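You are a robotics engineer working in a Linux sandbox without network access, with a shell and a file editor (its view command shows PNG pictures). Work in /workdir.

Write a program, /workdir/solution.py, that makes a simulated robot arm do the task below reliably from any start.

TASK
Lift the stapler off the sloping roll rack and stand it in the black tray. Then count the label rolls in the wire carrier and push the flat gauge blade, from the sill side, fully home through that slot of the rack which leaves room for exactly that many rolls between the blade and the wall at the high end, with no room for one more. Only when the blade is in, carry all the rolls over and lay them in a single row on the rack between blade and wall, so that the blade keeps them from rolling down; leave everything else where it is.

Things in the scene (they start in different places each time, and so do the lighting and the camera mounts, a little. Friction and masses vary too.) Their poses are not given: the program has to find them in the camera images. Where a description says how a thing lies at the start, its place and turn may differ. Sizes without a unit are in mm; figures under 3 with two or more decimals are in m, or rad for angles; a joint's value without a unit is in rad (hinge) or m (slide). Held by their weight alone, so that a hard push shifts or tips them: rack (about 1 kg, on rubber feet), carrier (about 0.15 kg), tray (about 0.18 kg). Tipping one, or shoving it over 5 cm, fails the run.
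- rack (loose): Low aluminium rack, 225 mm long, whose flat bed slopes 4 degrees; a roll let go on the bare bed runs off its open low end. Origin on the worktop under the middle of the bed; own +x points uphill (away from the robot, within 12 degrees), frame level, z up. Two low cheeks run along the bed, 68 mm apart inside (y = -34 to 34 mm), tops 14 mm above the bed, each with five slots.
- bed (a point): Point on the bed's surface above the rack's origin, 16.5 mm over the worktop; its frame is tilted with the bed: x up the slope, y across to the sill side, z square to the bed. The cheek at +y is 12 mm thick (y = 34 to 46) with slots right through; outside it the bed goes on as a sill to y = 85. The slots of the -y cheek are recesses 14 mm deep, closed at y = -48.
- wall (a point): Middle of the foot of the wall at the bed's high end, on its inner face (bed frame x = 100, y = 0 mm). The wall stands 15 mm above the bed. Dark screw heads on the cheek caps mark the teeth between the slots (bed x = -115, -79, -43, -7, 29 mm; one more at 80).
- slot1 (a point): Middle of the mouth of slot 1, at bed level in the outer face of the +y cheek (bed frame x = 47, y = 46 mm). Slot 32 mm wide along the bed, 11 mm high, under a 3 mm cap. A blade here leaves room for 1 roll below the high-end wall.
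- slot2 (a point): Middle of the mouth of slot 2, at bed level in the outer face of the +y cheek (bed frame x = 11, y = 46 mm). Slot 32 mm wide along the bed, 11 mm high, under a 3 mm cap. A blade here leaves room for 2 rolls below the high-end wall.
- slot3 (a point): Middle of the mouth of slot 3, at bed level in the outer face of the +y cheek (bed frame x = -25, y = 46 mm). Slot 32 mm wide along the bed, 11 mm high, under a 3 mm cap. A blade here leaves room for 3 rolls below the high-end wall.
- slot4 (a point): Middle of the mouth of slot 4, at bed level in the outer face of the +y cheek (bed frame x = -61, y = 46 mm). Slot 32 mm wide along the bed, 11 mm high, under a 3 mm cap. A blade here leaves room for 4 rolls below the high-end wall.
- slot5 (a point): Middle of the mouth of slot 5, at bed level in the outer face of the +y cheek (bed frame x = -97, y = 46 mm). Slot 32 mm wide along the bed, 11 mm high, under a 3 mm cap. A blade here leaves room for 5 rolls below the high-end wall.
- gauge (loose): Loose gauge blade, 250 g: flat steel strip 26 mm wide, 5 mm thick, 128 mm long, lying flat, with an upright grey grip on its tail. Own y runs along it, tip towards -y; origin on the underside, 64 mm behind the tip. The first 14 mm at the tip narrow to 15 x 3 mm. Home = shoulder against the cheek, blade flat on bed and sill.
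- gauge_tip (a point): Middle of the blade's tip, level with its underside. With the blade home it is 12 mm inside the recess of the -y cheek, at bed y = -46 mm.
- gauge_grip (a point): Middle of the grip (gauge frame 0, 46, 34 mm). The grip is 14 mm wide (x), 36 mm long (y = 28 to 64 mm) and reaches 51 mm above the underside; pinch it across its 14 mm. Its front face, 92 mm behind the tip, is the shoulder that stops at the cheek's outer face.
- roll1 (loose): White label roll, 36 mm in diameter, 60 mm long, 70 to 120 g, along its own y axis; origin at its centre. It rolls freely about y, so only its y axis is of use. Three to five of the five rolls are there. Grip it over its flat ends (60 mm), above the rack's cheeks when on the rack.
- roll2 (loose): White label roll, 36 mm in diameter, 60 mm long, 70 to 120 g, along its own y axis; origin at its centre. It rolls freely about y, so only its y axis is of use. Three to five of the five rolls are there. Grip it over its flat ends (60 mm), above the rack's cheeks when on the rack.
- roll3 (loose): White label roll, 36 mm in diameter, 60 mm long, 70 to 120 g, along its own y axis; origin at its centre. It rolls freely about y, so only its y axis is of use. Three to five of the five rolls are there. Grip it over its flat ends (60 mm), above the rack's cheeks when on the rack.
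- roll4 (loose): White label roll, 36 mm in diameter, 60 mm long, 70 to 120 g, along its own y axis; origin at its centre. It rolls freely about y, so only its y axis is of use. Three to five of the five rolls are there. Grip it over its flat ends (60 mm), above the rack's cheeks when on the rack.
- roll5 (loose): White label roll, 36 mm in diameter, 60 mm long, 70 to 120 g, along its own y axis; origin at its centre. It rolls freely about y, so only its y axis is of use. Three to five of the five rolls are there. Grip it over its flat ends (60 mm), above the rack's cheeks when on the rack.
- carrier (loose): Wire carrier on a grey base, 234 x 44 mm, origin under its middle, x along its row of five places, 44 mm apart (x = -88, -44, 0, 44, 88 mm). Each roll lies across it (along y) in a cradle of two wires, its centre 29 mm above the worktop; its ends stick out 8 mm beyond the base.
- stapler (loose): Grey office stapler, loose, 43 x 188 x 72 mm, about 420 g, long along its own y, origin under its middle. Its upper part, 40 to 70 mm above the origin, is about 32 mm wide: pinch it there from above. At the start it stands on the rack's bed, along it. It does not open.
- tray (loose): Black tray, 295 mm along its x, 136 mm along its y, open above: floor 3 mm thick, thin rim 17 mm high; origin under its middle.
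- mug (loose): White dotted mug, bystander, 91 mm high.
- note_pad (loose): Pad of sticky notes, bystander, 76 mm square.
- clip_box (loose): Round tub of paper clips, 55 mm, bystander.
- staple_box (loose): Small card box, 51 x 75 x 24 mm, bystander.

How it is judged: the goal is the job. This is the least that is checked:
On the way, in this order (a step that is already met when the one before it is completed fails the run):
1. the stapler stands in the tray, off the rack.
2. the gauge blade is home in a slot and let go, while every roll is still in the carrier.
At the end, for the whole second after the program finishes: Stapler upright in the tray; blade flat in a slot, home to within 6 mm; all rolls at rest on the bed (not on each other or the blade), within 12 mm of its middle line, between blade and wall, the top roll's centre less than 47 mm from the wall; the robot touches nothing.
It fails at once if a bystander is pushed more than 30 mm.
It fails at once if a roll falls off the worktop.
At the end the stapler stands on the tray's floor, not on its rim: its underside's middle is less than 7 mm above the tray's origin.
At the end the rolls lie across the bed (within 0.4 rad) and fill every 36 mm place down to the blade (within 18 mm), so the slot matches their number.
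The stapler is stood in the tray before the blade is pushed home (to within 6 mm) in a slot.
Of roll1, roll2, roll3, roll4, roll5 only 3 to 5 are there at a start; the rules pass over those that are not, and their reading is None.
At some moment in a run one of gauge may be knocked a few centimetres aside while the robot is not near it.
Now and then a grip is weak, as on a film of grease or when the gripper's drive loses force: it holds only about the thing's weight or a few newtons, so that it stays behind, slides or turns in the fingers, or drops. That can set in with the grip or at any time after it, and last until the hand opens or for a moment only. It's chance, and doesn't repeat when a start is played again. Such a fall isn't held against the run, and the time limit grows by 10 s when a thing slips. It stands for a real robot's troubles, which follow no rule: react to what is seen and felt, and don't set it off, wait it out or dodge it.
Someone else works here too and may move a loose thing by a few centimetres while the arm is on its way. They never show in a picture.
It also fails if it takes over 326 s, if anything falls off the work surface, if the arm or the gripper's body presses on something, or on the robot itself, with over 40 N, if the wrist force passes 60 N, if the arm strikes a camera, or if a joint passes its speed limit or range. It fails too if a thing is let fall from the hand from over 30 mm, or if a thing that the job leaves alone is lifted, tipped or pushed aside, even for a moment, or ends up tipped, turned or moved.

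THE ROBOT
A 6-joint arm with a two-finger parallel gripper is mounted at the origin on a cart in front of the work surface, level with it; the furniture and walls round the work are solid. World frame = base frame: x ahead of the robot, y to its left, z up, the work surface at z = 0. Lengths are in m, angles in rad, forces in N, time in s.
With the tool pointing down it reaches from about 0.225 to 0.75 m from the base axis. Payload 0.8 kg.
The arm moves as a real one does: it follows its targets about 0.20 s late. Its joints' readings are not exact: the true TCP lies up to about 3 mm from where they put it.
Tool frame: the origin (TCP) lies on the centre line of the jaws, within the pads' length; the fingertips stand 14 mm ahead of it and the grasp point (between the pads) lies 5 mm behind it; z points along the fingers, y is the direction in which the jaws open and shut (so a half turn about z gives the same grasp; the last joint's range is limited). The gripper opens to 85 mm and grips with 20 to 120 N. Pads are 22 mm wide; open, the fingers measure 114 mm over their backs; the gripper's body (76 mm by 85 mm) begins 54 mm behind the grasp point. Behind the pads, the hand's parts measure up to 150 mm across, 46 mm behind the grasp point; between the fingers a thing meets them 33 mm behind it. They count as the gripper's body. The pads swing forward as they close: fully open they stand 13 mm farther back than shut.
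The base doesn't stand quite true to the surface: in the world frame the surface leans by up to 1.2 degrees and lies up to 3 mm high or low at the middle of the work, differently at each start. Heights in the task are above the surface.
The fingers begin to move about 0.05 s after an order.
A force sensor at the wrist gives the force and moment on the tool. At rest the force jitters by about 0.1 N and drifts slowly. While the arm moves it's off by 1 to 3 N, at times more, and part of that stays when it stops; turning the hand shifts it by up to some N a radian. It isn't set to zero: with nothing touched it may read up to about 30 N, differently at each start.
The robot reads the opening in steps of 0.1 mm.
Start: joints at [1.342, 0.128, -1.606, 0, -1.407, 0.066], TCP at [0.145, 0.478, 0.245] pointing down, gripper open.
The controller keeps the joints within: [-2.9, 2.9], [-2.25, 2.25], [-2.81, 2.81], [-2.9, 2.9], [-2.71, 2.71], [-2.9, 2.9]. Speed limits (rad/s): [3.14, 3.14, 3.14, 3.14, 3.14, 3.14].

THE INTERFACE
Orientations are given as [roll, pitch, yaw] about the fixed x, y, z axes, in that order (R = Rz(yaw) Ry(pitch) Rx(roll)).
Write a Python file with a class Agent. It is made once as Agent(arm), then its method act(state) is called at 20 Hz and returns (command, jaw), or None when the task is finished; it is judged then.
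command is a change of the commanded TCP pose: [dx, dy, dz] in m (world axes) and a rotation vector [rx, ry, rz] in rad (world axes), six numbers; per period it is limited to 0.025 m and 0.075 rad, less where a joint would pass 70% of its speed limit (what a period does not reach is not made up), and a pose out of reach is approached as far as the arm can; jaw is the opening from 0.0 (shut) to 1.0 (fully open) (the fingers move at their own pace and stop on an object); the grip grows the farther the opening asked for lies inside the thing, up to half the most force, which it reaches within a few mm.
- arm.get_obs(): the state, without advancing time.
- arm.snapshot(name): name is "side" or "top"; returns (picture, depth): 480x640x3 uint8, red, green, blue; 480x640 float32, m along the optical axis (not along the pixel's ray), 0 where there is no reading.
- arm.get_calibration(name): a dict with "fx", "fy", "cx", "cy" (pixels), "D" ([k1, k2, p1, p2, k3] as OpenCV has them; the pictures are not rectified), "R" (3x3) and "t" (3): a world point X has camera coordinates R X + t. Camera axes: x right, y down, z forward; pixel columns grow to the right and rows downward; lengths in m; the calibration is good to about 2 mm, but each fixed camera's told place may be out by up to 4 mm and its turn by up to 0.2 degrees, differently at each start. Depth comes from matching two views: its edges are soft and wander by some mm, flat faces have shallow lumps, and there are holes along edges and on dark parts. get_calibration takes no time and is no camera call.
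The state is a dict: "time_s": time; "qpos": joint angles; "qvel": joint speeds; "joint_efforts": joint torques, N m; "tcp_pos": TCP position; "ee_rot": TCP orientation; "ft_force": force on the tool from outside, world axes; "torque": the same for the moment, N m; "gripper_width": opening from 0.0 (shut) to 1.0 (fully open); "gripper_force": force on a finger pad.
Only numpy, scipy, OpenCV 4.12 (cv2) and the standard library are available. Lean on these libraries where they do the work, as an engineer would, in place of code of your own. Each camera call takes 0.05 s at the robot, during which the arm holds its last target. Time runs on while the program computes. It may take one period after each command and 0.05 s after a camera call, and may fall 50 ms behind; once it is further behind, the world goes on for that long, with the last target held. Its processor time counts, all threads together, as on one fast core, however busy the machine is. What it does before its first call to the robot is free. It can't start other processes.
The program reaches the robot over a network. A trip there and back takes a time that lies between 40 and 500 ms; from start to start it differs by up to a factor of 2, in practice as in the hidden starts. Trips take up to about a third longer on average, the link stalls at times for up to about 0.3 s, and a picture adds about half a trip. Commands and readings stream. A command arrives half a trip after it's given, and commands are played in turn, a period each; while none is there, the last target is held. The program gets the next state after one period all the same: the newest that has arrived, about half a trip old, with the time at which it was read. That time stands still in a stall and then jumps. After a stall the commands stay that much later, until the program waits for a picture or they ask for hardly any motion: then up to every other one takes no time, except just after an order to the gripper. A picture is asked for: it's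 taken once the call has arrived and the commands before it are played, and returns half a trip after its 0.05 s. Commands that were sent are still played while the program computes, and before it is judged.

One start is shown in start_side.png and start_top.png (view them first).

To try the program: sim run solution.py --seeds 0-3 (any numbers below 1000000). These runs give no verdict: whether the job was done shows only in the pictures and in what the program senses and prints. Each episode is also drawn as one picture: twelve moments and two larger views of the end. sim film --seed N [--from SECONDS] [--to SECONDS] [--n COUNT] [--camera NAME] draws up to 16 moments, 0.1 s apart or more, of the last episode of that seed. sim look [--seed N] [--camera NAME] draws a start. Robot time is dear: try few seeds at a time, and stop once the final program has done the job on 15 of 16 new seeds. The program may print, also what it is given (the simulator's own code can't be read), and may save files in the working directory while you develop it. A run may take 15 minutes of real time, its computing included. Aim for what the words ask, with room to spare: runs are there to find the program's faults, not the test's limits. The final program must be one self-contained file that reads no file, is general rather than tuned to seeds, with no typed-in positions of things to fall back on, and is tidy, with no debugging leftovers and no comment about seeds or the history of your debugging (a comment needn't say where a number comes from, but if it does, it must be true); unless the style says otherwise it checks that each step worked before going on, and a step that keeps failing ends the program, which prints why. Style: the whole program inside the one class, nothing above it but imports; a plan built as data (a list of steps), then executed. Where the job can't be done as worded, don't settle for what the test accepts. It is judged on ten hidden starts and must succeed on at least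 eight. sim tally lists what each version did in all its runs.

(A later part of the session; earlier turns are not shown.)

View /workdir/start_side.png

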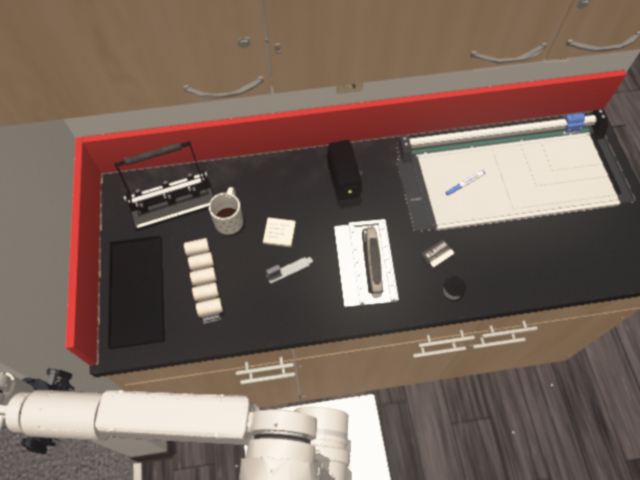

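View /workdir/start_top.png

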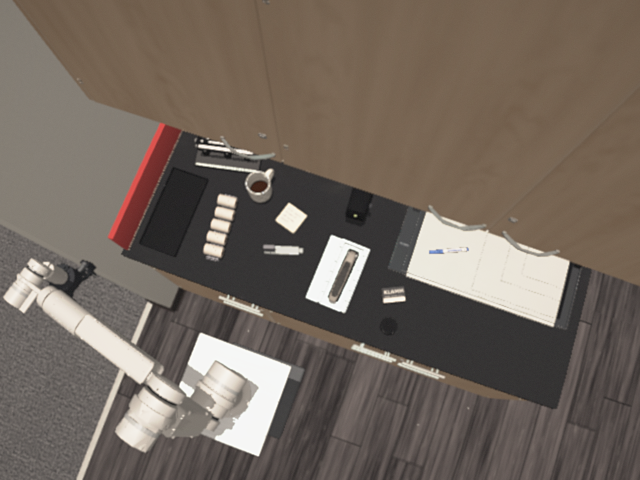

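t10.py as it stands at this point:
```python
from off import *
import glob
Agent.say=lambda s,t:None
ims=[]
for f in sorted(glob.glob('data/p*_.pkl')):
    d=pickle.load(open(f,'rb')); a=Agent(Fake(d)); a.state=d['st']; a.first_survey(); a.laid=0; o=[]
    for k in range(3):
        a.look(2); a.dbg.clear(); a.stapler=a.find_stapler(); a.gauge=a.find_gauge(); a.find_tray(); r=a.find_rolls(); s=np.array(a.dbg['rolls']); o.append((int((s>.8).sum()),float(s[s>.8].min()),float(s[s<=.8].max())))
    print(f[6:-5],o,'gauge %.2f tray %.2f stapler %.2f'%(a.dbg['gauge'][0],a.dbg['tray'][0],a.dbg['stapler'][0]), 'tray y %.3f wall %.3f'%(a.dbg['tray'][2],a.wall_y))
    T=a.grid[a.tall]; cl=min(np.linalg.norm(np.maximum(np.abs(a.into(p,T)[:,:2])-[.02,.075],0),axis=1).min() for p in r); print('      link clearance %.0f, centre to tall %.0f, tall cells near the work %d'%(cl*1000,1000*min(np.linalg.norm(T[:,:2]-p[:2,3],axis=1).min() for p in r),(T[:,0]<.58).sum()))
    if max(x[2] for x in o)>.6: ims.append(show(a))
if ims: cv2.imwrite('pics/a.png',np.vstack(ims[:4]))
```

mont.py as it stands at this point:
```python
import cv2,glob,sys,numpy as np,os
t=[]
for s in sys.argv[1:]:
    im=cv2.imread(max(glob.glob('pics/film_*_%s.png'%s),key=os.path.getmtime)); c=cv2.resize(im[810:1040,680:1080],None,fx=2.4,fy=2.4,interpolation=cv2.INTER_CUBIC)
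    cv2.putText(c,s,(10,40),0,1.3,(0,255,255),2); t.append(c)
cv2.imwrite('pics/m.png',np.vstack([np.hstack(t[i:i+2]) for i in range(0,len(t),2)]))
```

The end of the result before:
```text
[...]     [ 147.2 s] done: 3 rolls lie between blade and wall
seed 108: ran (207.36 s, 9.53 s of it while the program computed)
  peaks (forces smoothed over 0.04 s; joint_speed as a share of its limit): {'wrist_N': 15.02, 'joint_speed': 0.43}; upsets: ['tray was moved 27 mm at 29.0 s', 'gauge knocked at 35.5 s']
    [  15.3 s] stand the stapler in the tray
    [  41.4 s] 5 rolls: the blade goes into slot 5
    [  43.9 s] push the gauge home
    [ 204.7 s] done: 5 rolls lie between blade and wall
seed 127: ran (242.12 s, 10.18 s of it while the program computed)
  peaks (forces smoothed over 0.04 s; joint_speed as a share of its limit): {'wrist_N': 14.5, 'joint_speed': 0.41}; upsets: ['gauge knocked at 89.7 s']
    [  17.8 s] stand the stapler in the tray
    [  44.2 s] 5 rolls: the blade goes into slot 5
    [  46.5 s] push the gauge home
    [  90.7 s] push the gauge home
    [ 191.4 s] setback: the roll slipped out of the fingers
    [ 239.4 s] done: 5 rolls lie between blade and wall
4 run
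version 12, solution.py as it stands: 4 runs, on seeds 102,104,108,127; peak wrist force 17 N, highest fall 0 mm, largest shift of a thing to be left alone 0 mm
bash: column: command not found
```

```bash
cd /workdir; grep -v "# DEV" with_prints.py | cmp - solution.py && echo same; python3 t10.py | paste - - | sed 's/gauge.*wall [0-9.]*//'
```

```bash
cd /workdir; sim run solution.py --seeds 200-207 | tee final3.txt | grep -v "count the\|feel the\|drawn\|printed"; sim tally | tail -1; python3 mont.py 200 201 202 203 204 205 206 207
```

View /workdir/pics/m.png

```text
same
10121 [(3, 0.96, -0.06), (3, 0.96, -0.01), (3, 0.97, -0.05)] 	      link clearance 20, centre to tall 76, tall cells near the work 0
11242 [(3, 1.0, 0.36), (3, 1.0, 0.36), (3, 1.0, 0.35)] 	      link clearance 10, centre to tall 71, tall cells near the work 0
12237 [(4, 0.91, 0.28), (4, 0.9, 0.25), (4, 0.89, 0.22)] 	      link clearance 41, centre to tall 70, tall cells near the work 0
12285 [(4, 0.92, 0.2), (4, 0.92, 0.19), (4, 0.93, 0.21)] 	      link clearance 55, centre to tall 94, tall cells near the work 0
13247 [(3, 0.95, 0.13), (3, 0.95, 0.12), (3, 0.96, 0.02)] 	      link clearance 185, centre to tall 261, tall cells near the work 0
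13407 [(3, 0.96, 0.62), (3, 0.96, 0.6), (3, 0.97, 0.56)] 	      link clearance 74, centre to tall 104, tall cells near the work 0
13927 [(3, 0.94, 0.41), (3, 0.94, 0.35), (3, 0.94, 0.37)] 	      link clearance 48, centre to tall 118, tall cells near the work 0
14430 [(5, 0.96, 0.33), (5, 0.96, 0.33), (5, 0.96, 0.32)] 	      link clearance 32, centre to tall 63, tall cells near the work 0
15312 [(3, 0.99, 0.41), (3, 0.98, 0.4), (3, 0.98, 0.3)] 	      link clearance 117, centre to tall 142, tall cells near the work 0
15868 [(3, 0.92, 0.32), (3, 0.92, 0.31), (3, 0.91, 0.32)] 	      link clearance 45, centre to tall 108, tall cells near the work 0
16143 [(4, 0.94, 0.01), (4, 0.94, -0.04), (4, 0.94, -0.02)] 	      link clearance 48, centre to tall 112, tall cells near the work 0
21840 [(3, 0.96, 0.4), (3, 0.97, 0.39), (3, 0.97, 0.43)] 	      link clearance 79, centre to tall 126, tall cells near the work 0
22007 [(5, 0.94, 0.37), (5, 0.95, 0.36), (5, 0.94, 0.35)] 	      link clearance 51, centre to tall 114, tall cells near the work 0
22365 [(5, 0.91, 0.43), (5, 0.91, 0.38), (5, 0.91, 0.4)] 	      link clearance 3, centre to tall 79, tall cells near the work 0
22805 [(3, 0.97, 0.37), (3, 0.96, 0.28), (3, 0.96, 0.37)] 	      link clearance 137, centre to tall 171, tall cells near the work 0
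28219 [(5, 0.94, 0.31), (5, 0.94, 0.16), (5, 0.93, 0.23)] 	      link clearance 72, centre to tall 135, tall cells near the work 0
31028 [(3, 0.94, 0.34), (3, 0.93, 0.33), (3, 0.94, 0.32)] 	      link clearance 60, centre to tall 100, tall cells near the work 0
31040 [(4, 0.96, 0.49), (4, 0.96, 0.47), (4, 0.96, 0.54)] 	      link clearance 58, centre to tall 101, tall cells near the work 0
3123 [(5, 0.92, 0.33), (5, 0.93, 0.4), (5, 0.93, 0.38)] 	      link clearance 41, centre to tall 101, tall cells near the work 0
3547 [(5, 0.92, 0.35), (5, 0.91, 0.28), (5, 0.9, 0.28)] 	      link clearance 33, centre to tall 91, tall cells near the work 0
37730 [(3, 0.99, 0.35), (3, 0.99, 0.38), (3, 0.98, 0.32)] 	      link clearance 25, centre to tall 71, tall cells near the work 0
3781 [(5, 0.91, 0.35), (5, 0.91, 0.29), (5, 0.91, 0.23)] 	      link clearance 30, centre to tall 60, tall cells near the work 0
4085 [(4, 0.97, 0.39), (4, 0.96, 0.42), (4, 0.97, 0.4)] 	      link clearance 27, centre to tall 67, tall cells near the work 0
5473 [(4, 0.97, 0.19), (4, 0.97, 0.19), (4, 0.96, 0.15)] 	      link clearance 155, centre to tall 209, tall cells near the work 0
6315 [(5, 0.92, 0.33), (5, 0.92, -0.0), (5, 0.92, 0.27)] 	      link clearance 0, centre to tall 65, tall cells near the work 0
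7830 [(4, 0.93, 0.51), (4, 0.93, 0.48), (4, 0.94, 0.49)] 	      link clearance 40, centre to tall 77, tall cells near the work 0
8879 [(3, 0.96, 0.15), (3, 0.96, 0.05), (3, 0.95, 0.02)] 	      link clearance 1, centre to tall 79, tall cells near the work 0
8906 [(5, 0.95, 0.32), (5, 0.95, 0.35), (5, 0.95, 0.31)] 	      link clearance 67, centre to tall 106, tall cells near the work 0
```

```text
seed 200: ran (168.12 s, 8.67 s of it while the program computed)
  peaks (forces smoothed over 0.04 s; joint_speed as a share of its limit): {'wrist_N': 13.72, 'joint_speed': 0.43}
    [  17.1 s] stand the stapler in the tray
    [  44.9 s] 3 rolls: the blade goes into slot 3
    [  47.6 s] push the gauge home
    [  94.7 s] lay roll 1
    [ 117.9 s] lay roll 2
    [ 141.1 s] lay roll 3
    [ 165.1 s] done: 3 rolls lie between blade and wall
seed 201: ran (252.45 s, 11.55 s of it while the program computed)
  peaks (forces smoothed over 0.04 s; joint_speed as a share of its limit): {'wrist_N': 14.18, 'joint_speed': 0.43}; upsets: ['gauge knocked at 42.3 s']
    [  17.5 s] stand the stapler in the tray
    [  29.4 s] setback: the stapler slipped out of the fingers
    [  32.6 s] stand the stapler in the tray
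    [  59.2 s] 5 rolls: the blade goes into slot 5
    [  61.9 s] push the gauge home
    [  79.0 s] setback: the blade has tilted in the fingers
    [  87.4 s] push the gauge home
    [ 133.6 s] lay roll 1
    [ 156.2 s] lay roll 2
    [ 179.6 s] lay roll 3
    [ 202.4 s] lay roll 4
    [ 225.5 s] lay roll 5
    [ 249.4 s] done: 5 rolls lie between blade and wall
seed 202: ran (192.82 s, 9.59 s of it while the program computed)
  peaks (forces smoothed over 0.04 s; joint_speed as a share of its limit): {'wrist_N': 11.49, 'joint_speed': 0.43}; upsets: ['gauge knocked at 21.2 s']
    [  15.6 s] stand the stapler in the tray
    [  27.4 s] setback: the stapler slipped out of the fingers
    [  30.7 s] stand the stapler in the tray
    [  42.2 s] setback: the stapler slipped out of the fingers
    [  45.4 s] stand the stapler in the tray
    [  71.5 s] 3 rolls: the blade goes into slot 3
    [  74.0 s] push the gauge home
    [ 118.8 s] lay roll 1
    [ 142.4 s] lay roll 2
    [ 165.8 s] lay roll 3
    [ 189.8 s] done: 3 rolls lie between blade and wall
seed 203: ran (188.65 s, 9.18 s of it while the program computed)
  peaks (forces smoothed over 0.04 s; joint_speed as a share of its limit): {'wrist_N': 13.09, 'joint_speed': 0.46}; upsets: ['gauge knocked at 25.6 s', 'tray was moved 23 mm at 32.0 s']
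    [  16.9 s] stand the stapler in the tray
    [  44.3 s] 4 rolls: the blade goes into slot 4
    [  47.0 s] push the gauge home
    [  91.7 s] lay roll 1
    [ 115.4 s] lay roll 2
    [ 138.7 s] lay roll 3
    [ 162.0 s] lay roll 4
    [ 185.8 s] done: 4 rolls lie between blade and wall
seed 204: ran (259.42 s, 11.37 s of it while the program computed)
  peaks (forces smoothed over 0.04 s; joint_speed as a share of its limit): {'wrist_N': 17.16, 'joint_speed': 0.43}; upsets: ['gauge knocked at 87.9 s']
    [  16.5 s] stand the stapler in the tray
    [  42.2 s] 4 rolls: the blade goes into slot 4
    [  44.6 s] push the gauge home
    [  89.1 s] push the gauge home
    [ 100.4 s] setback: the gauge is at the rack but not flat in its slot
    [ 109.7 s] push the gauge home
    [ 152.2 s] lay roll 1
    [ 175.6 s] lay roll 2
    [ 179.8 s] setback: the roll has moved
    [ 185.3 s] lay roll 2
    [ 208.9 s] lay roll 3
    [ 232.3 s] lay roll 4
    [ 256.6 s] done: 4 rolls lie between blade and wall
seed 205: ran (234.67 s, 11.99 s of it while the program computed)
  peaks (forces smoothed over 0.04 s; joint_speed as a share of its limit): {'wrist_N': 13.36, 'joint_speed': 0.4}; upsets: ['tray was moved 21 mm at 31.8 s', 'gauge knocked at 48.4 s']
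    [  16.8 s] stand the stapler in the tray
    [  44.9 s] 4 rolls: the blade goes into slot 4
    [  47.6 s] push the gauge home
    [  52.0 s] setback: the gauge has moved
    [  56.5 s] push the gauge home
    [ 102.8 s] lay roll 1
    [ 113.3 s] setback: the roll slipped out of the fingers
    [ 116.9 s] lay roll 1
    [ 139.7 s] lay roll 2
    [ 162.4 s] lay roll 3
    [ 173.1 s] setback: the grip on the roll gave way in lifting
    [ 184.6 s] lay roll 3
    [ 207.9 s] lay roll 4
    [ 231.6 s] done: 4 rolls lie between blade and wall
seed 206: ran (229.41 s, 11.22 s of it while the program computed)
  peaks (forces smoothed over 0.04 s; joint_speed as a share of its limit): {'wrist_N': 18.33, 'joint_speed': 0.43}; upsets: ['tray was moved 22 mm at 32.7 s', 'gauge knocked at 92.2 s']
    [  17.8 s] stand the stapler in the tray
    [  44.5 s] 5 rolls: the blade goes into slot 5
    [  47.1 s] push the gauge home
    [  93.3 s] lay roll 1
    [ 117.5 s] lay roll 2
    [ 127.5 s] setback: the grip on the roll gave way in lifting
    [ 138.3 s] lay roll 2
    [ 159.6 s] lay roll 3
    [ 181.7 s] lay roll 4
    [ 204.3 s] lay roll 5
    [ 226.8 s] done: 5 rolls lie between blade and wall
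seed 207: ran (194.73 s, 9.26 s of it while the program computed)
  peaks (forces smoothed over 0.04 s; joint_speed as a share of its limit): {'wrist_N': 11.82, 'joint_speed': 0.45}; upsets: ['gauge knocked at 16.1 s', 'tray was moved 16 mm at 29.7 s']
    [  16.8 s] stand the stapler in the tray
    [  41.3 s] 5 rolls: the blade goes into slot 5
    [  43.3 s] push the gauge home
    [  85.2 s] lay roll 1
    [ 106.3 s] lay roll 2
    [ 127.4 s] lay roll 3
    [ 148.8 s] lay roll 4
    [ 170.0 s] lay roll 5
    [ 191.8 s] done: 5 rolls lie between blade and wall
8 run
version 12, solution.py as it stands: 12 runs, on seeds 102,104,108,127,200-207; peak wrist force 18 N, highest fall 2 mm, largest shift of a thing to be left alone 0 mm
```

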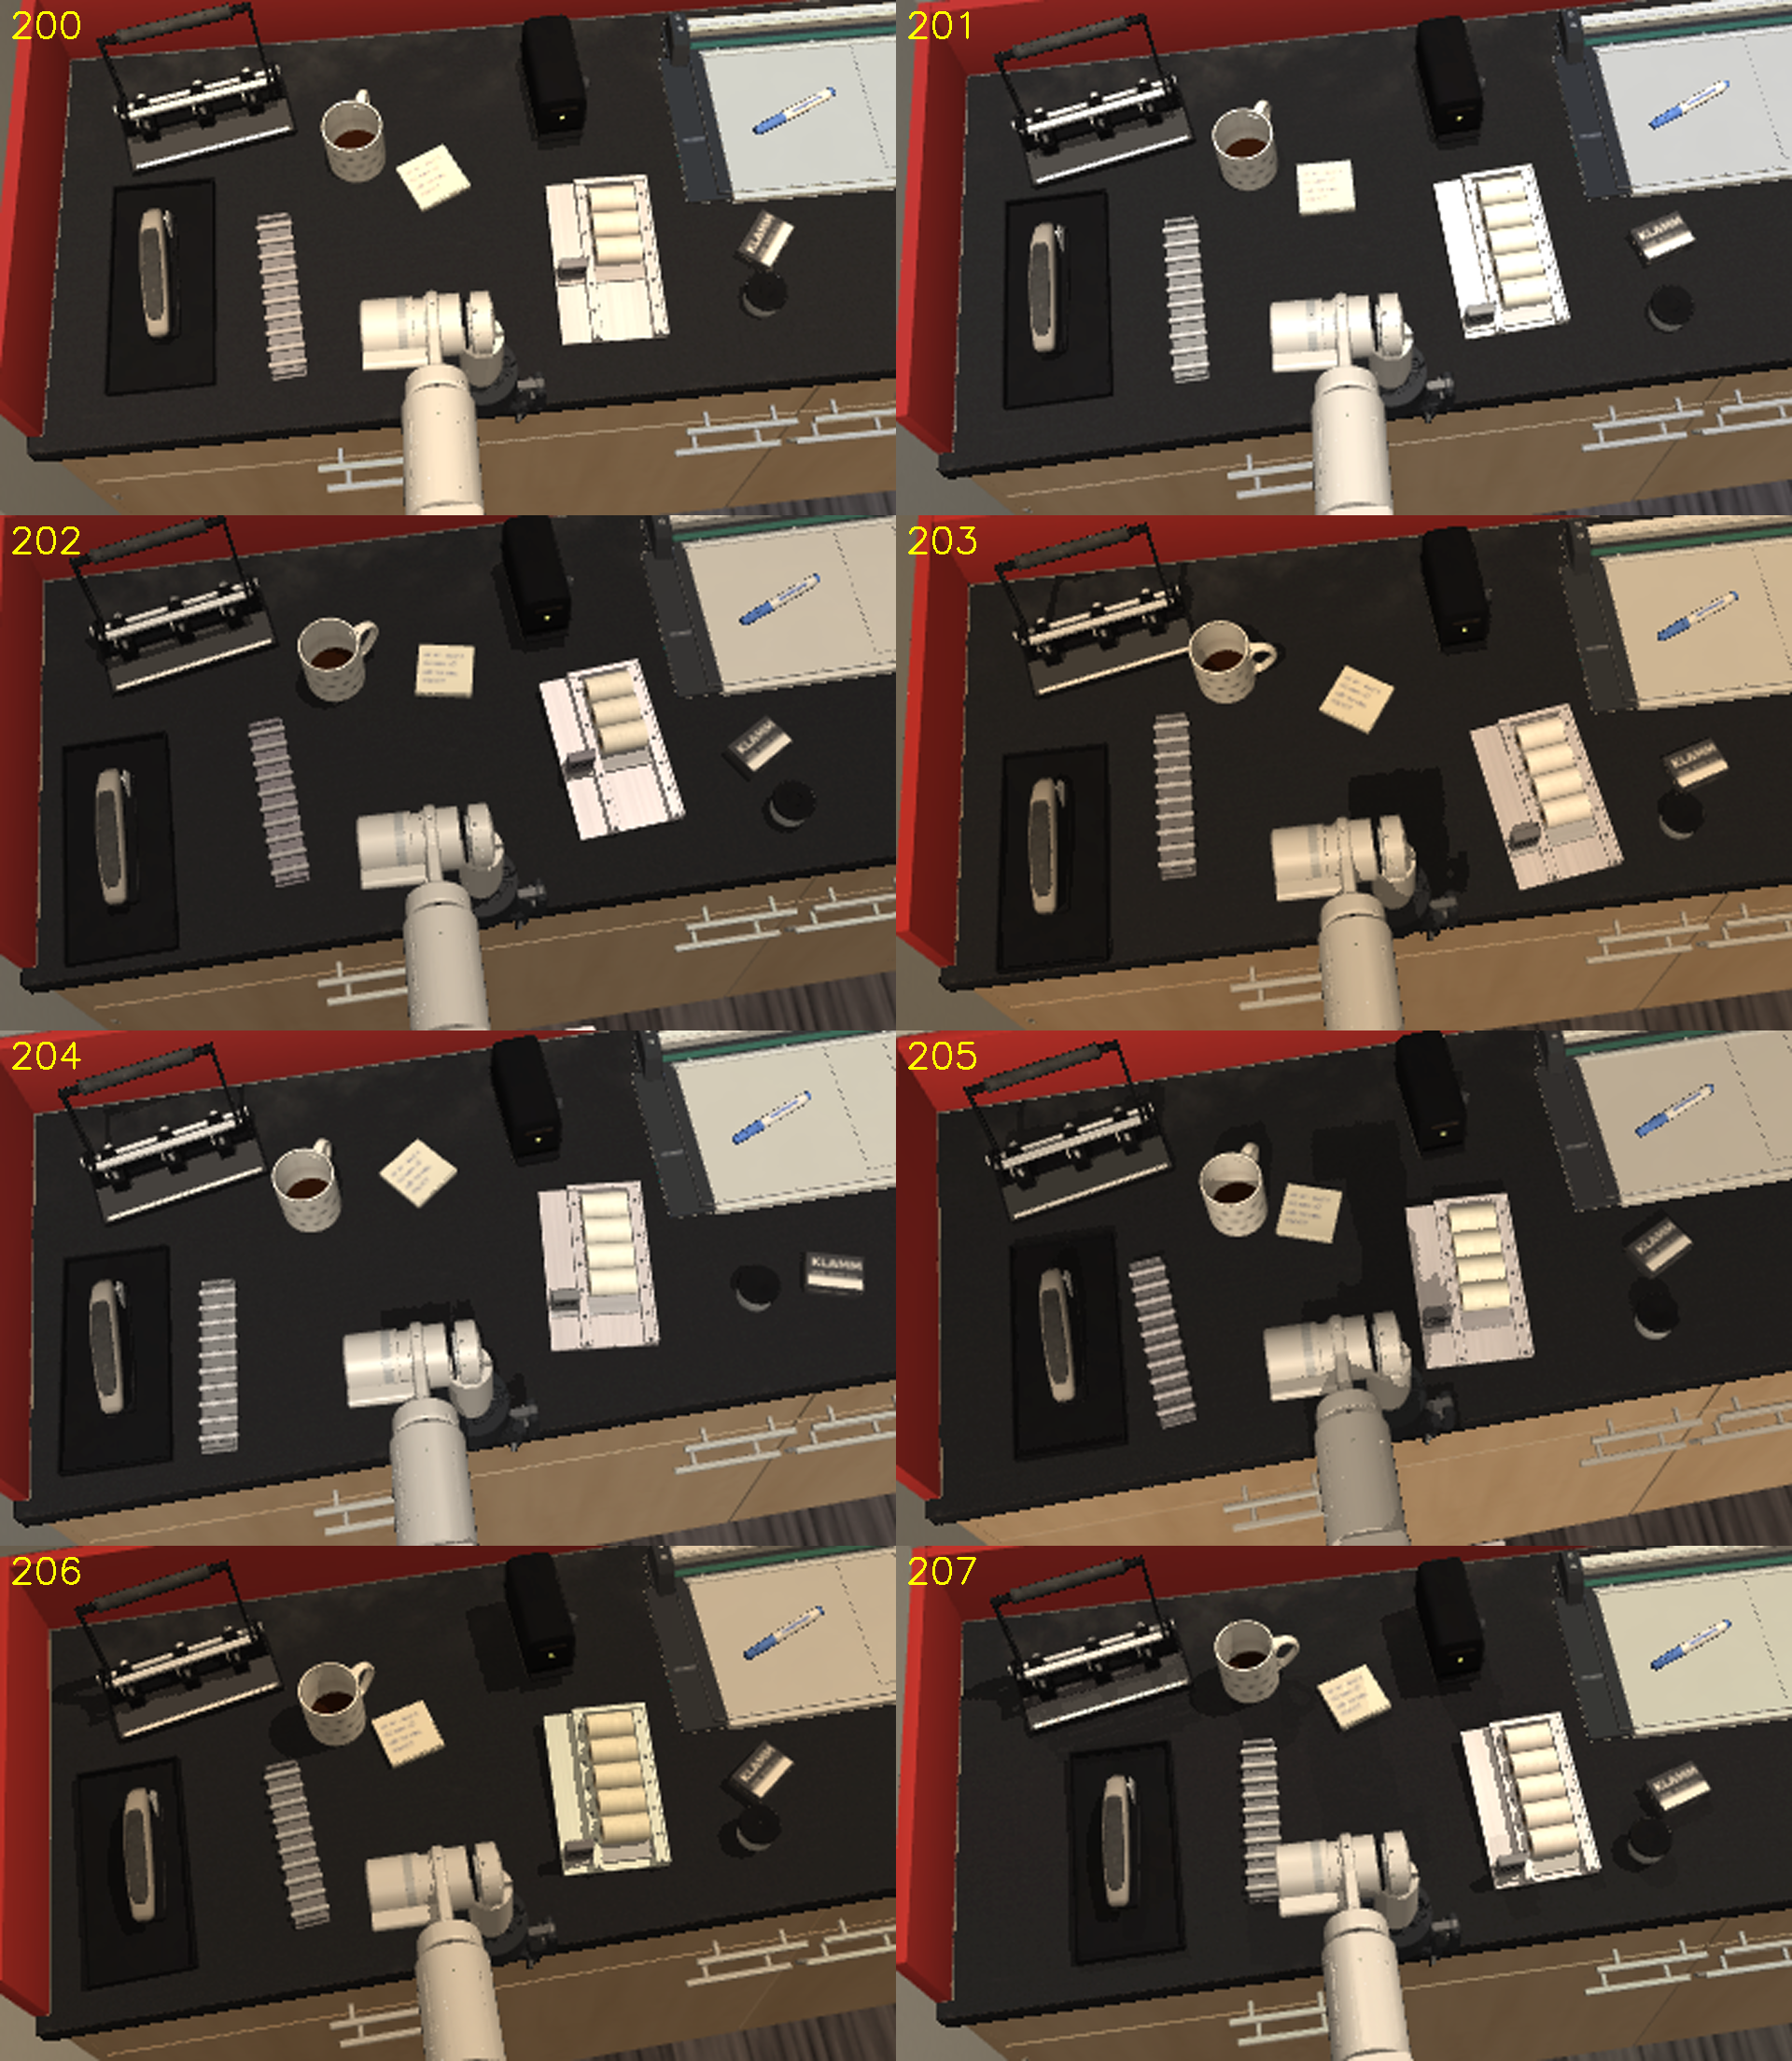

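```bash
cd /workdir && sim run solution.py --seeds 208-215 | tee final4.txt; sim tally | tail -1
```

```text
seed 208: ran (207.82 s, 9.99 s of it while the program computed)
  peaks (forces smoothed over 0.04 s; joint_speed as a share of its limit): {'wrist_N': 14.41, 'joint_speed': 0.44}; upsets: ['gauge knocked at 43.7 s']
  printed:
    [   5.3 s] feel the worktop
    [  16.1 s] stand the stapler in the tray
    [  42.0 s] count the rolls
    [  42.0 s] 5 rolls: the blade goes into slot 5
    [  45.1 s] push the gauge home
    [  89.6 s] lay roll 1
    [ 112.7 s] lay roll 2
    [ 135.2 s] lay roll 3
    [ 157.9 s] lay roll 4
    [ 181.4 s] lay roll 5
    [ 204.9 s] done: 5 rolls lie between blade and wall
seed 209: ran (204.04 s, 10.44 s of it while the program computed)
  peaks (forces smoothed over 0.04 s; joint_speed as a share of its limit): {'wrist_N': 11.95, 'joint_speed': 0.37}
  printed:
    [   5.2 s] feel the worktop
    [  16.6 s] stand the stapler in the tray
    [  40.0 s] count the rolls
    [  40.0 s] 3 rolls: the blade goes into slot 3
    [  42.4 s] push the gauge home
    [  54.4 s] setback: the grip on the gauge gave way in lifting
    [  62.2 s] push the gauge home
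    [  81.4 s] setback: the blade does not meet the sill where it should
    [  89.6 s] push the gauge home
    [ 134.0 s] lay roll 1
    [ 156.2 s] lay roll 2
    [ 178.6 s] lay roll 3
    [ 201.2 s] done: 3 rolls lie between blade and wall
seed 210: ran (179.06 s, 9.18 s of it while the program computed)
  peaks (forces smoothed over 0.04 s; joint_speed as a share of its limit): {'wrist_N': 10.81, 'joint_speed': 0.43}; upsets: ['gauge knocked at 20.4 s', 'tray was moved 23 mm at 46.7 s']
  printed:
    [   5.3 s] feel the worktop
    [  17.5 s] stand the stapler in the tray
    [  29.1 s] setback: the stapler slipped out of the fingers
    [  32.5 s] stand the stapler in the tray
    [  58.7 s] count the rolls
    [  58.7 s] 3 rolls: the blade goes into slot 3
    [  61.2 s] push the gauge home
    [ 108.1 s] lay roll 1
    [ 131.6 s] lay roll 2
    [ 154.0 s] lay roll 3
    [ 176.4 s] done: 3 rolls lie between blade and wall
seed 211: ran (176.43 s, 8.44 s of it while the program computed)
  peaks (forces smoothed over 0.04 s; joint_speed as a share of its limit): {'wrist_N': 11.78, 'joint_speed': 0.42}; upsets: ['gauge knocked at 20.3 s', 'tray was moved 22 mm at 29.9 s']
  printed:
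    [   5.3 s] feel the worktop
    [  15.6 s] stand the stapler in the tray
    [  42.1 s] count the rolls
    [  42.1 s] 3 rolls: the blade goes into slot 3
    [  44.8 s] push the gauge home
    [  89.3 s] lay roll 1
    [  99.8 s] setback: the roll slipped out of the fingers
    [ 103.1 s] lay roll 1
    [ 126.2 s] lay roll 2
    [ 149.7 s] lay roll 3
    [ 173.5 s] done: 3 rolls lie between blade and wall
seed 212: ran (181.22 s, 8.53 s of it while the program computed)
  peaks (forces smoothed over 0.04 s; joint_speed as a share of its limit): {'wrist_N': 11.13, 'joint_speed': 0.43}
  printed:
    [   4.8 s] feel the worktop
    [  16.1 s] stand the stapler in the tray
    [  42.0 s] count the rolls
    [  42.0 s] 4 rolls: the blade goes into slot 4
    [  44.3 s] push the gauge home
    [  85.0 s] lay roll 1
    [ 108.0 s] lay roll 2
    [ 133.2 s] lay roll 3
    [ 155.8 s] lay roll 4
    [ 178.5 s] done: 4 rolls lie between blade and wall
seed 213: ran (172.74 s, 9.27 s of it while the program computed)
  peaks (forces smoothed over 0.04 s; joint_speed as a share of its limit): {'wrist_N': 13.25, 'joint_speed': 0.41}
  printed:
    [   5.4 s] feel the worktop
    [  15.6 s] stand the stapler in the tray
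    [  38.6 s] count the rolls
    [  38.6 s] 4 rolls: the blade goes into slot 4
    [  40.6 s] push the gauge home
    [  81.1 s] lay roll 1
    [ 103.6 s] lay roll 2
    [ 125.4 s] lay roll 3
    [ 147.5 s] lay roll 4
    [ 170.0 s] done: 4 rolls lie between blade and wall
seed 214: ran (162.97 s, 7.46 s of it while the program computed)
  peaks (forces smoothed over 0.04 s; joint_speed as a share of its limit): {'wrist_N': 10.95, 'joint_speed': 0.39}; upsets: ['gauge knocked at 29.4 s', 'tray was moved 24 mm at 31.4 s']
  printed:
    [   5.3 s] feel the worktop
    [  17.8 s] stand the stapler in the tray
    [  43.5 s] count the rolls
    [  43.5 s] 3 rolls: the blade goes into slot 3
    [  46.3 s] push the gauge home
    [  89.9 s] lay roll 1
    [ 112.8 s] lay roll 2
    [ 136.2 s] lay roll 3
    [ 159.9 s] done: 3 rolls lie between blade and wall
seed 215: ran (170.44 s, 9.44 s of it while the program computed)
  peaks (forces smoothed over 0.04 s; joint_speed as a share of its limit): {'wrist_N': 12.6, 'joint_speed': 0.42}; upsets: ['tray was moved 25 mm at 30.9 s', 'gauge knocked at 41.2 s']
  printed:
    [   5.4 s] feel the worktop
    [  17.0 s] stand the stapler in the tray
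    [  43.2 s] count the rolls
    [  43.2 s] 3 rolls: the blade goes into slot 3
    [  45.9 s] push the gauge home
    [  50.2 s] setback: the gauge has moved
    [  54.6 s] push the gauge home
    [  98.5 s] lay roll 1
    [ 121.4 s] lay roll 2
    [ 144.2 s] lay roll 3
    [ 167.4 s] done: 3 rolls lie between blade and wall
seed 208 drawn, picture: /workdir/pics/film_88_208.png
seed 209 drawn, picture: /workdir/pics/film_88_209.png
seed 210 drawn, picture: /workdir/pics/film_88_210.png
seed 211 drawn, picture: /workdir/pics/film_88_211.png
seed 212 drawn, picture: /workdir/pics/film_88_212.png
seed 213 drawn, picture: /workdir/pics/film_88_213.png
seed 214 drawn, picture: /workdir/pics/film_88_214.png
seed 215 drawn, picture: /workdir/pics/film_88_215.png
8 run
version 12, solution.py as it stands: 20 runs, on seeds 102,104,108,127,200-215; peak wrist force 18 N, highest fall 14 mm, largest shift of a thing to be left alone 0 mm
```

```bash
cd /workdir && python3 mont.py 208 209 210 211 212 213 214 215; grep -v "# DEV" with_prints.py | diff - solution.py && echo same; grep -niE "seed|debug|DEV|open\(" solution.py; head -30 solution.py; cat final3.txt | grep -E "seed|setback|upsets"
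```

View /workdir/pics/m.png

```text
same
from types import SimpleNamespace

import cv2
import numpy as np
from scipy import ndimage, optimize
from scipy.spatial.transform import Rotation


class Agent:
    """Stands the stapler in the tray, slides the gauge into the rack and lays the rolls above it.

    The job is a list of steps, each with an action and a test. After every action the arm
    withdraws, looks, and takes up the first step whose test is not met. Actions are generators
    that yield one command per period. Lengths are in m. Poses are 4x4 matrices in the table
    frame: the world frame tilted and raised so that the worktop is z = 0.
    """

    class Setback(Exception):
        """An action did not go as expected; the scene has to be looked at afresh."""

    TRIES = 6
    PERIOD = 0.05

    # Arm and hand.
    SPEED, ACCELERATION, TURN_SPEED = 0.38, 1.0, 1.2
    FULL_OPENING = 0.085
    FIRM_GRIP = 40.0                    # pad force, N; a sound grip reads about 60
    FINGERTIP = 0.014                   # ahead of the TCP, jaws shut
    SENSOR_HEIGHT = 0.17                # force sensor above the fingertips, roughly
    HOVER = 0.135                       # TCP height at which the open hand clears the things
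seed 200: ran (168.12 s, 8.67 s of it while the program computed)
seed 201: ran (252.45 s, 11.55 s of it while the program computed)
  peaks (forces smoothed over 0.04 s; joint_speed as a share of its limit): {'wrist_N': 14.18, 'joint_speed': 0.43}; upsets: ['gauge knocked at 42.3 s']
    [  29.4 s] setback: the stapler slipped out of the fingers
    [  79.0 s] setback: the blade has tilted in the fingers
seed 202: ran (192.82 s, 9.59 s of it while the program computed)
  peaks (forces smoothed over 0.04 s; joint_speed as a share of its limit): {'wrist_N': 11.49, 'joint_speed': 0.43}; upsets: ['gauge knocked at 21.2 s']
    [  27.4 s] setback: the stapler slipped out of the fingers
    [  42.2 s] setback: the stapler slipped out of the fingers
seed 203: ran (188.65 s, 9.18 s of it while the program computed)
  peaks (forces smoothed over 0.04 s; joint_speed as a share of its limit): {'wrist_N': 13.09, 'joint_speed': 0.46}; upsets: ['gauge knocked at 25.6 s', 'tray was moved 23 mm at 32.0 s']
seed 204: ran (259.42 s, 11.37 s of it while the program computed)
  peaks (forces smoothed over 0.04 s; joint_speed as a share of its limit): {'wrist_N': 17.16, 'joint_speed': 0.43}; upsets: ['gauge knocked at 87.9 s']
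    [ 100.4 s] setback: the gauge is at the rack but not flat in its slot
    [ 179.8 s] setback: the roll has moved
seed 205: ran (234.67 s, 11.99 s of it while the program computed)
  peaks (forces smoothed over 0.04 s; joint_speed as a share of its limit): {'wrist_N': 13.36, 'joint_speed': 0.4}; upsets: ['tray was moved 21 mm at 31.8 s', 'gauge knocked at 48.4 s']
    [  52.0 s] setback: the gauge has moved
    [ 113.3 s] setback: the roll slipped out of the fingers
    [ 173.1 s] setback: the grip on the roll gave way in lifting
seed 206: ran (229.41 s, 11.22 s of it while the program computed)
  peaks (forces smoothed over 0.04 s; joint_speed as a share of its limit): {'wrist_N': 18.33, 'joint_speed': 0.43}; upsets: ['tray was moved 22 mm at 32.7 s', 'gauge knocked at 92.2 s']
    [ 127.5 s] setback: the grip on the roll gave way in lifting
seed 207: ran (194.73 s, 9.26 s of it while the program computed)
  peaks (forces smoothed over 0.04 s; joint_speed as a share of its limit): {'wrist_N': 11.82, 'joint_speed': 0.45}; upsets: ['gauge knocked at 16.1 s', 'tray was moved 16 mm at 29.7 s']
seed 200 drawn, picture: /workdir/pics/film_80_200.png
seed 201 drawn, picture: /workdir/pics/film_80_201.png
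seed 202 drawn, picture: /workdir/pics/film_80_202.png
seed 203 drawn, picture: /workdir/pics/film_80_203.png
seed 204 drawn, picture: /workdir/pics/film_80_204.png
seed 205 drawn, picture: /workdir/pics/film_80_205.png
seed 206 drawn, picture: /workdir/pics/film_80_206.png
seed 207 drawn, picture: /workdir/pics/film_80_207.png
```

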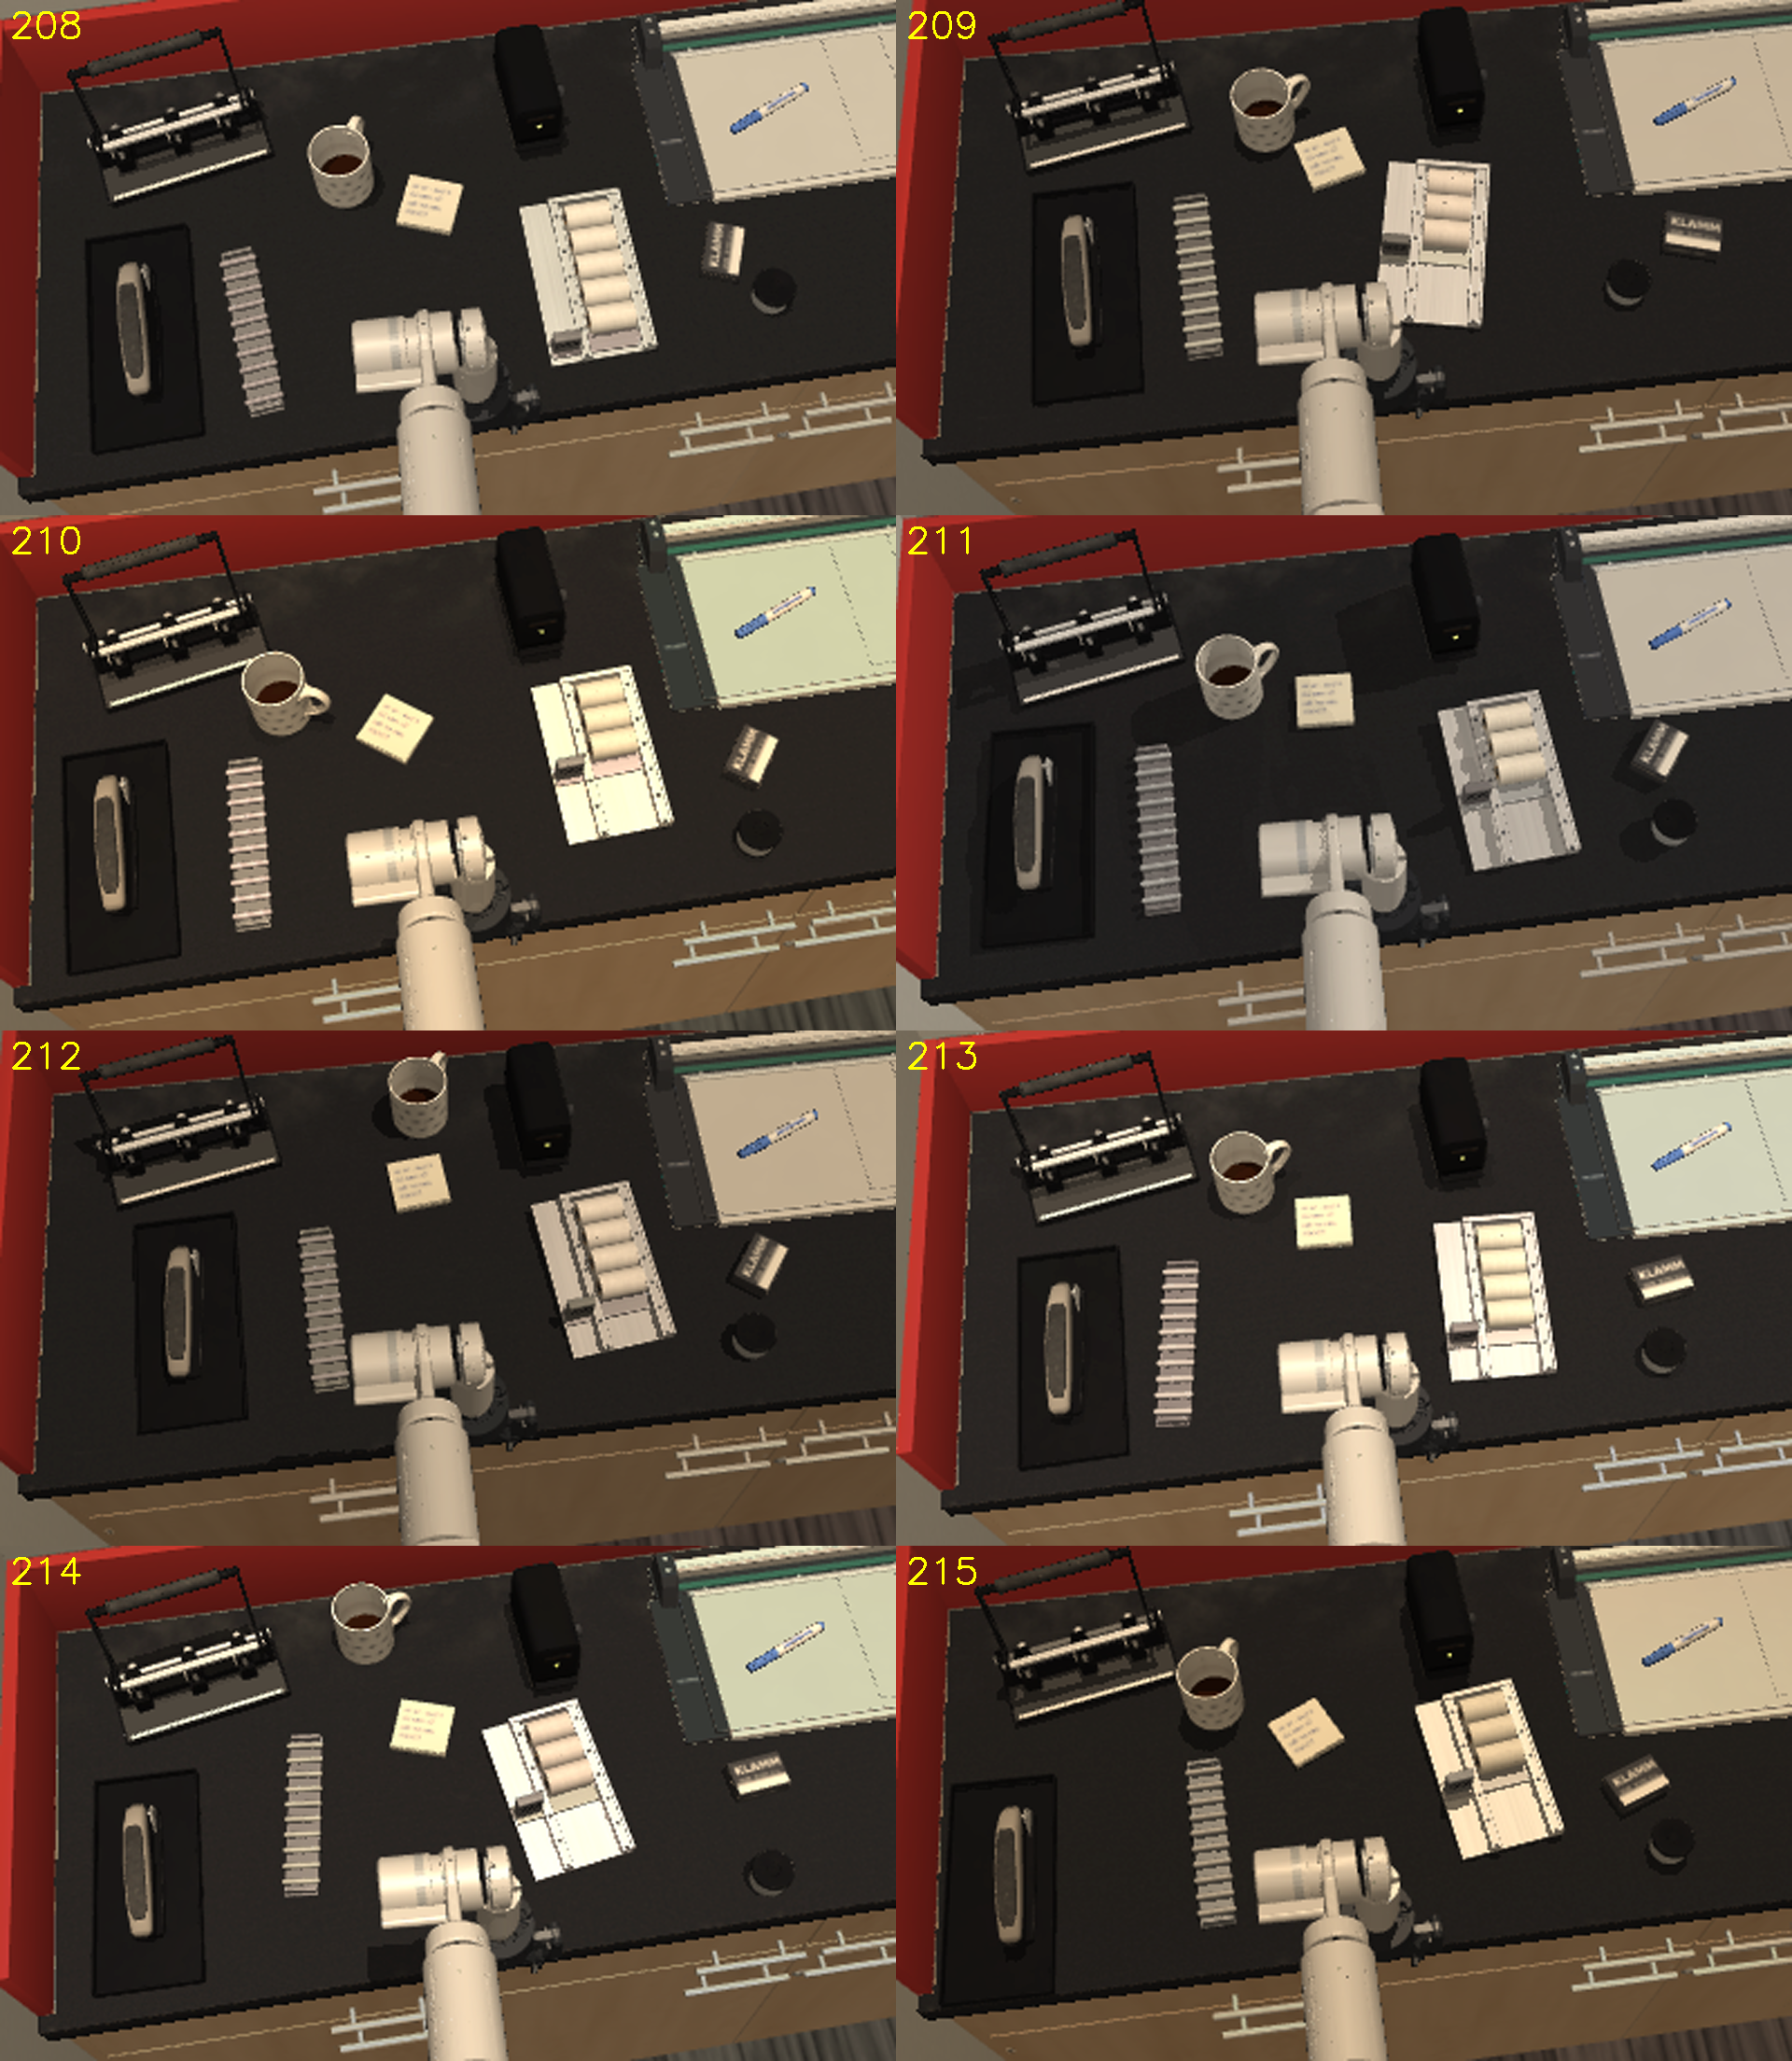

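```bash
cd /workdir && sim film --seed 209 --from 72 --to 92 --n 16 --camera side; sim tally | tail -4; grep -n "does not meet the sill" -B16 -A4 solution.py
```

```text
picture: /workdir/pics/part_3_209.png
version 9, dev.py: 2 runs, on seeds 7-8; peak wrist force 13 N, highest fall 0 mm, largest shift of a thing to be left alone 0 mm
version 10, solution.py: 16 runs, on seeds 100-115; peak wrist force 20 N, highest fall 1 mm, largest shift of a thing to be left alone 23 mm
version 11, probe.py: 28 runs, on seeds 100-127; peak wrist force 0 N, highest fall 0 mm, largest shift of a thing to be left alone 0 mm
version 12, solution.py as it stands: 20 runs, on seeds 102,104,108,127,200-215; peak wrist force 18 N, highest fall 14 mm, largest shift of a thing to be left alone 0 mm
300-        yield from self.carry(start, [turned], self.GAUGE_BOX, station[2, 3])
301-        sightings = []
302-        for pose in (turned, station):
303-            yield from self.bring(pose)
304-            yield from self.settle()
305-            self.look(2)
306-            sightings += self.sight_blade(pose)
307-        self.calibrate(sightings)
308-        self.draw_maps()
309-        self.find_rack()
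310-        before_mouth = self.CHEEK_FACE + 0.008 - self.GAUGE_TIP
311-        yield from self.bring(self.in_slot(self.SILL_EDGE + 0.018 - self.GAUGE_TIP, 0.014))
312-        yield from self.bring(self.in_slot(before_mouth, 0.014))
313-        yield from self.bring(self.in_slot(before_mouth, 0.010))
314-        touch = yield from self.lower_onto(self.in_slot(before_mouth), 1.8, 0.0012)
315-        sag = self.gauge_on_bed()[2]
316:        self.require(touch and sag < 0.007, "the blade does not meet the sill where it should")
317-        # A blade that hangs lower than assumed was sighted too near the cameras.
318-        shifts = [sag * (cam.pose - station)[:2, 3] / cam.pose[2, 3] for cam in self.cameras]
319-        for cam, shift in zip(self.cameras, shifts):
320-            cam.pose[:2, 3] += shift
```

View /workdir/pics/part_3_209.png

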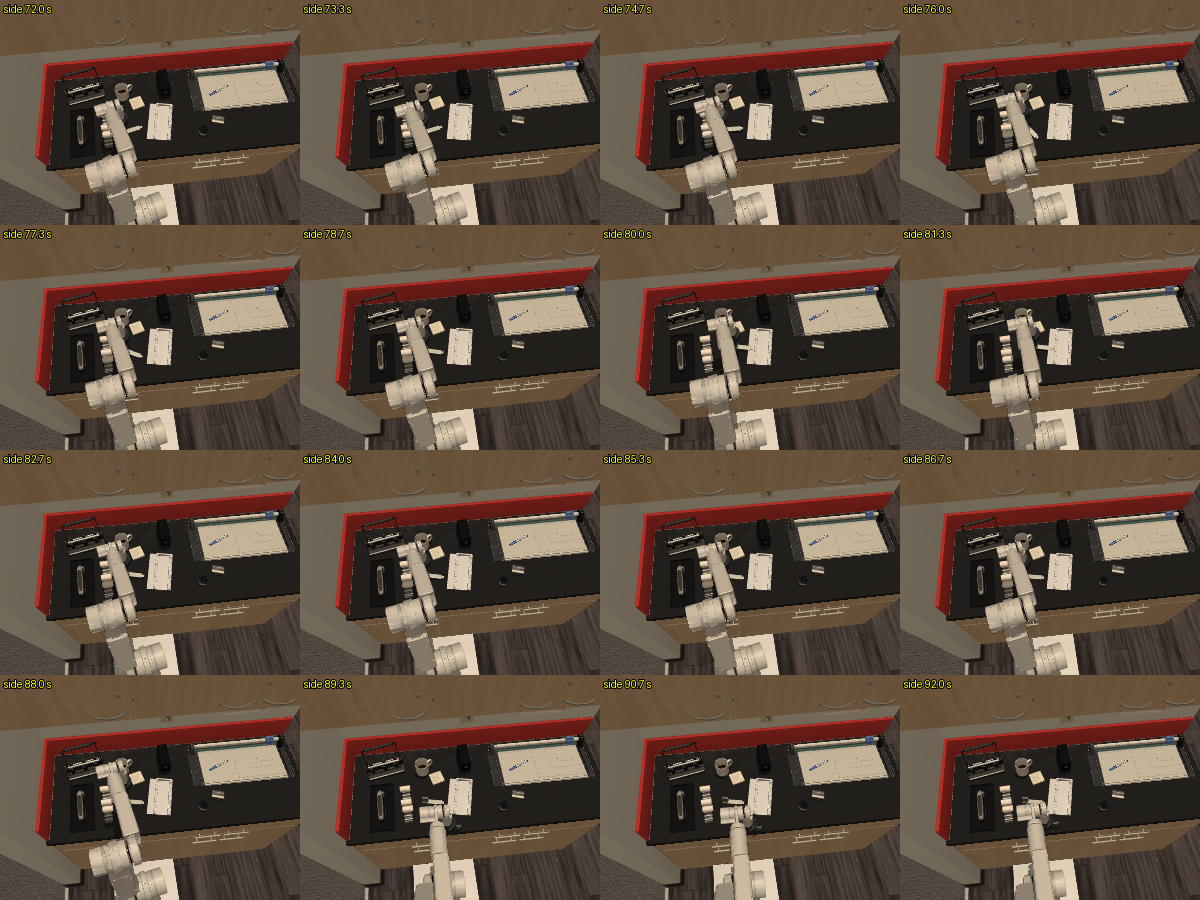

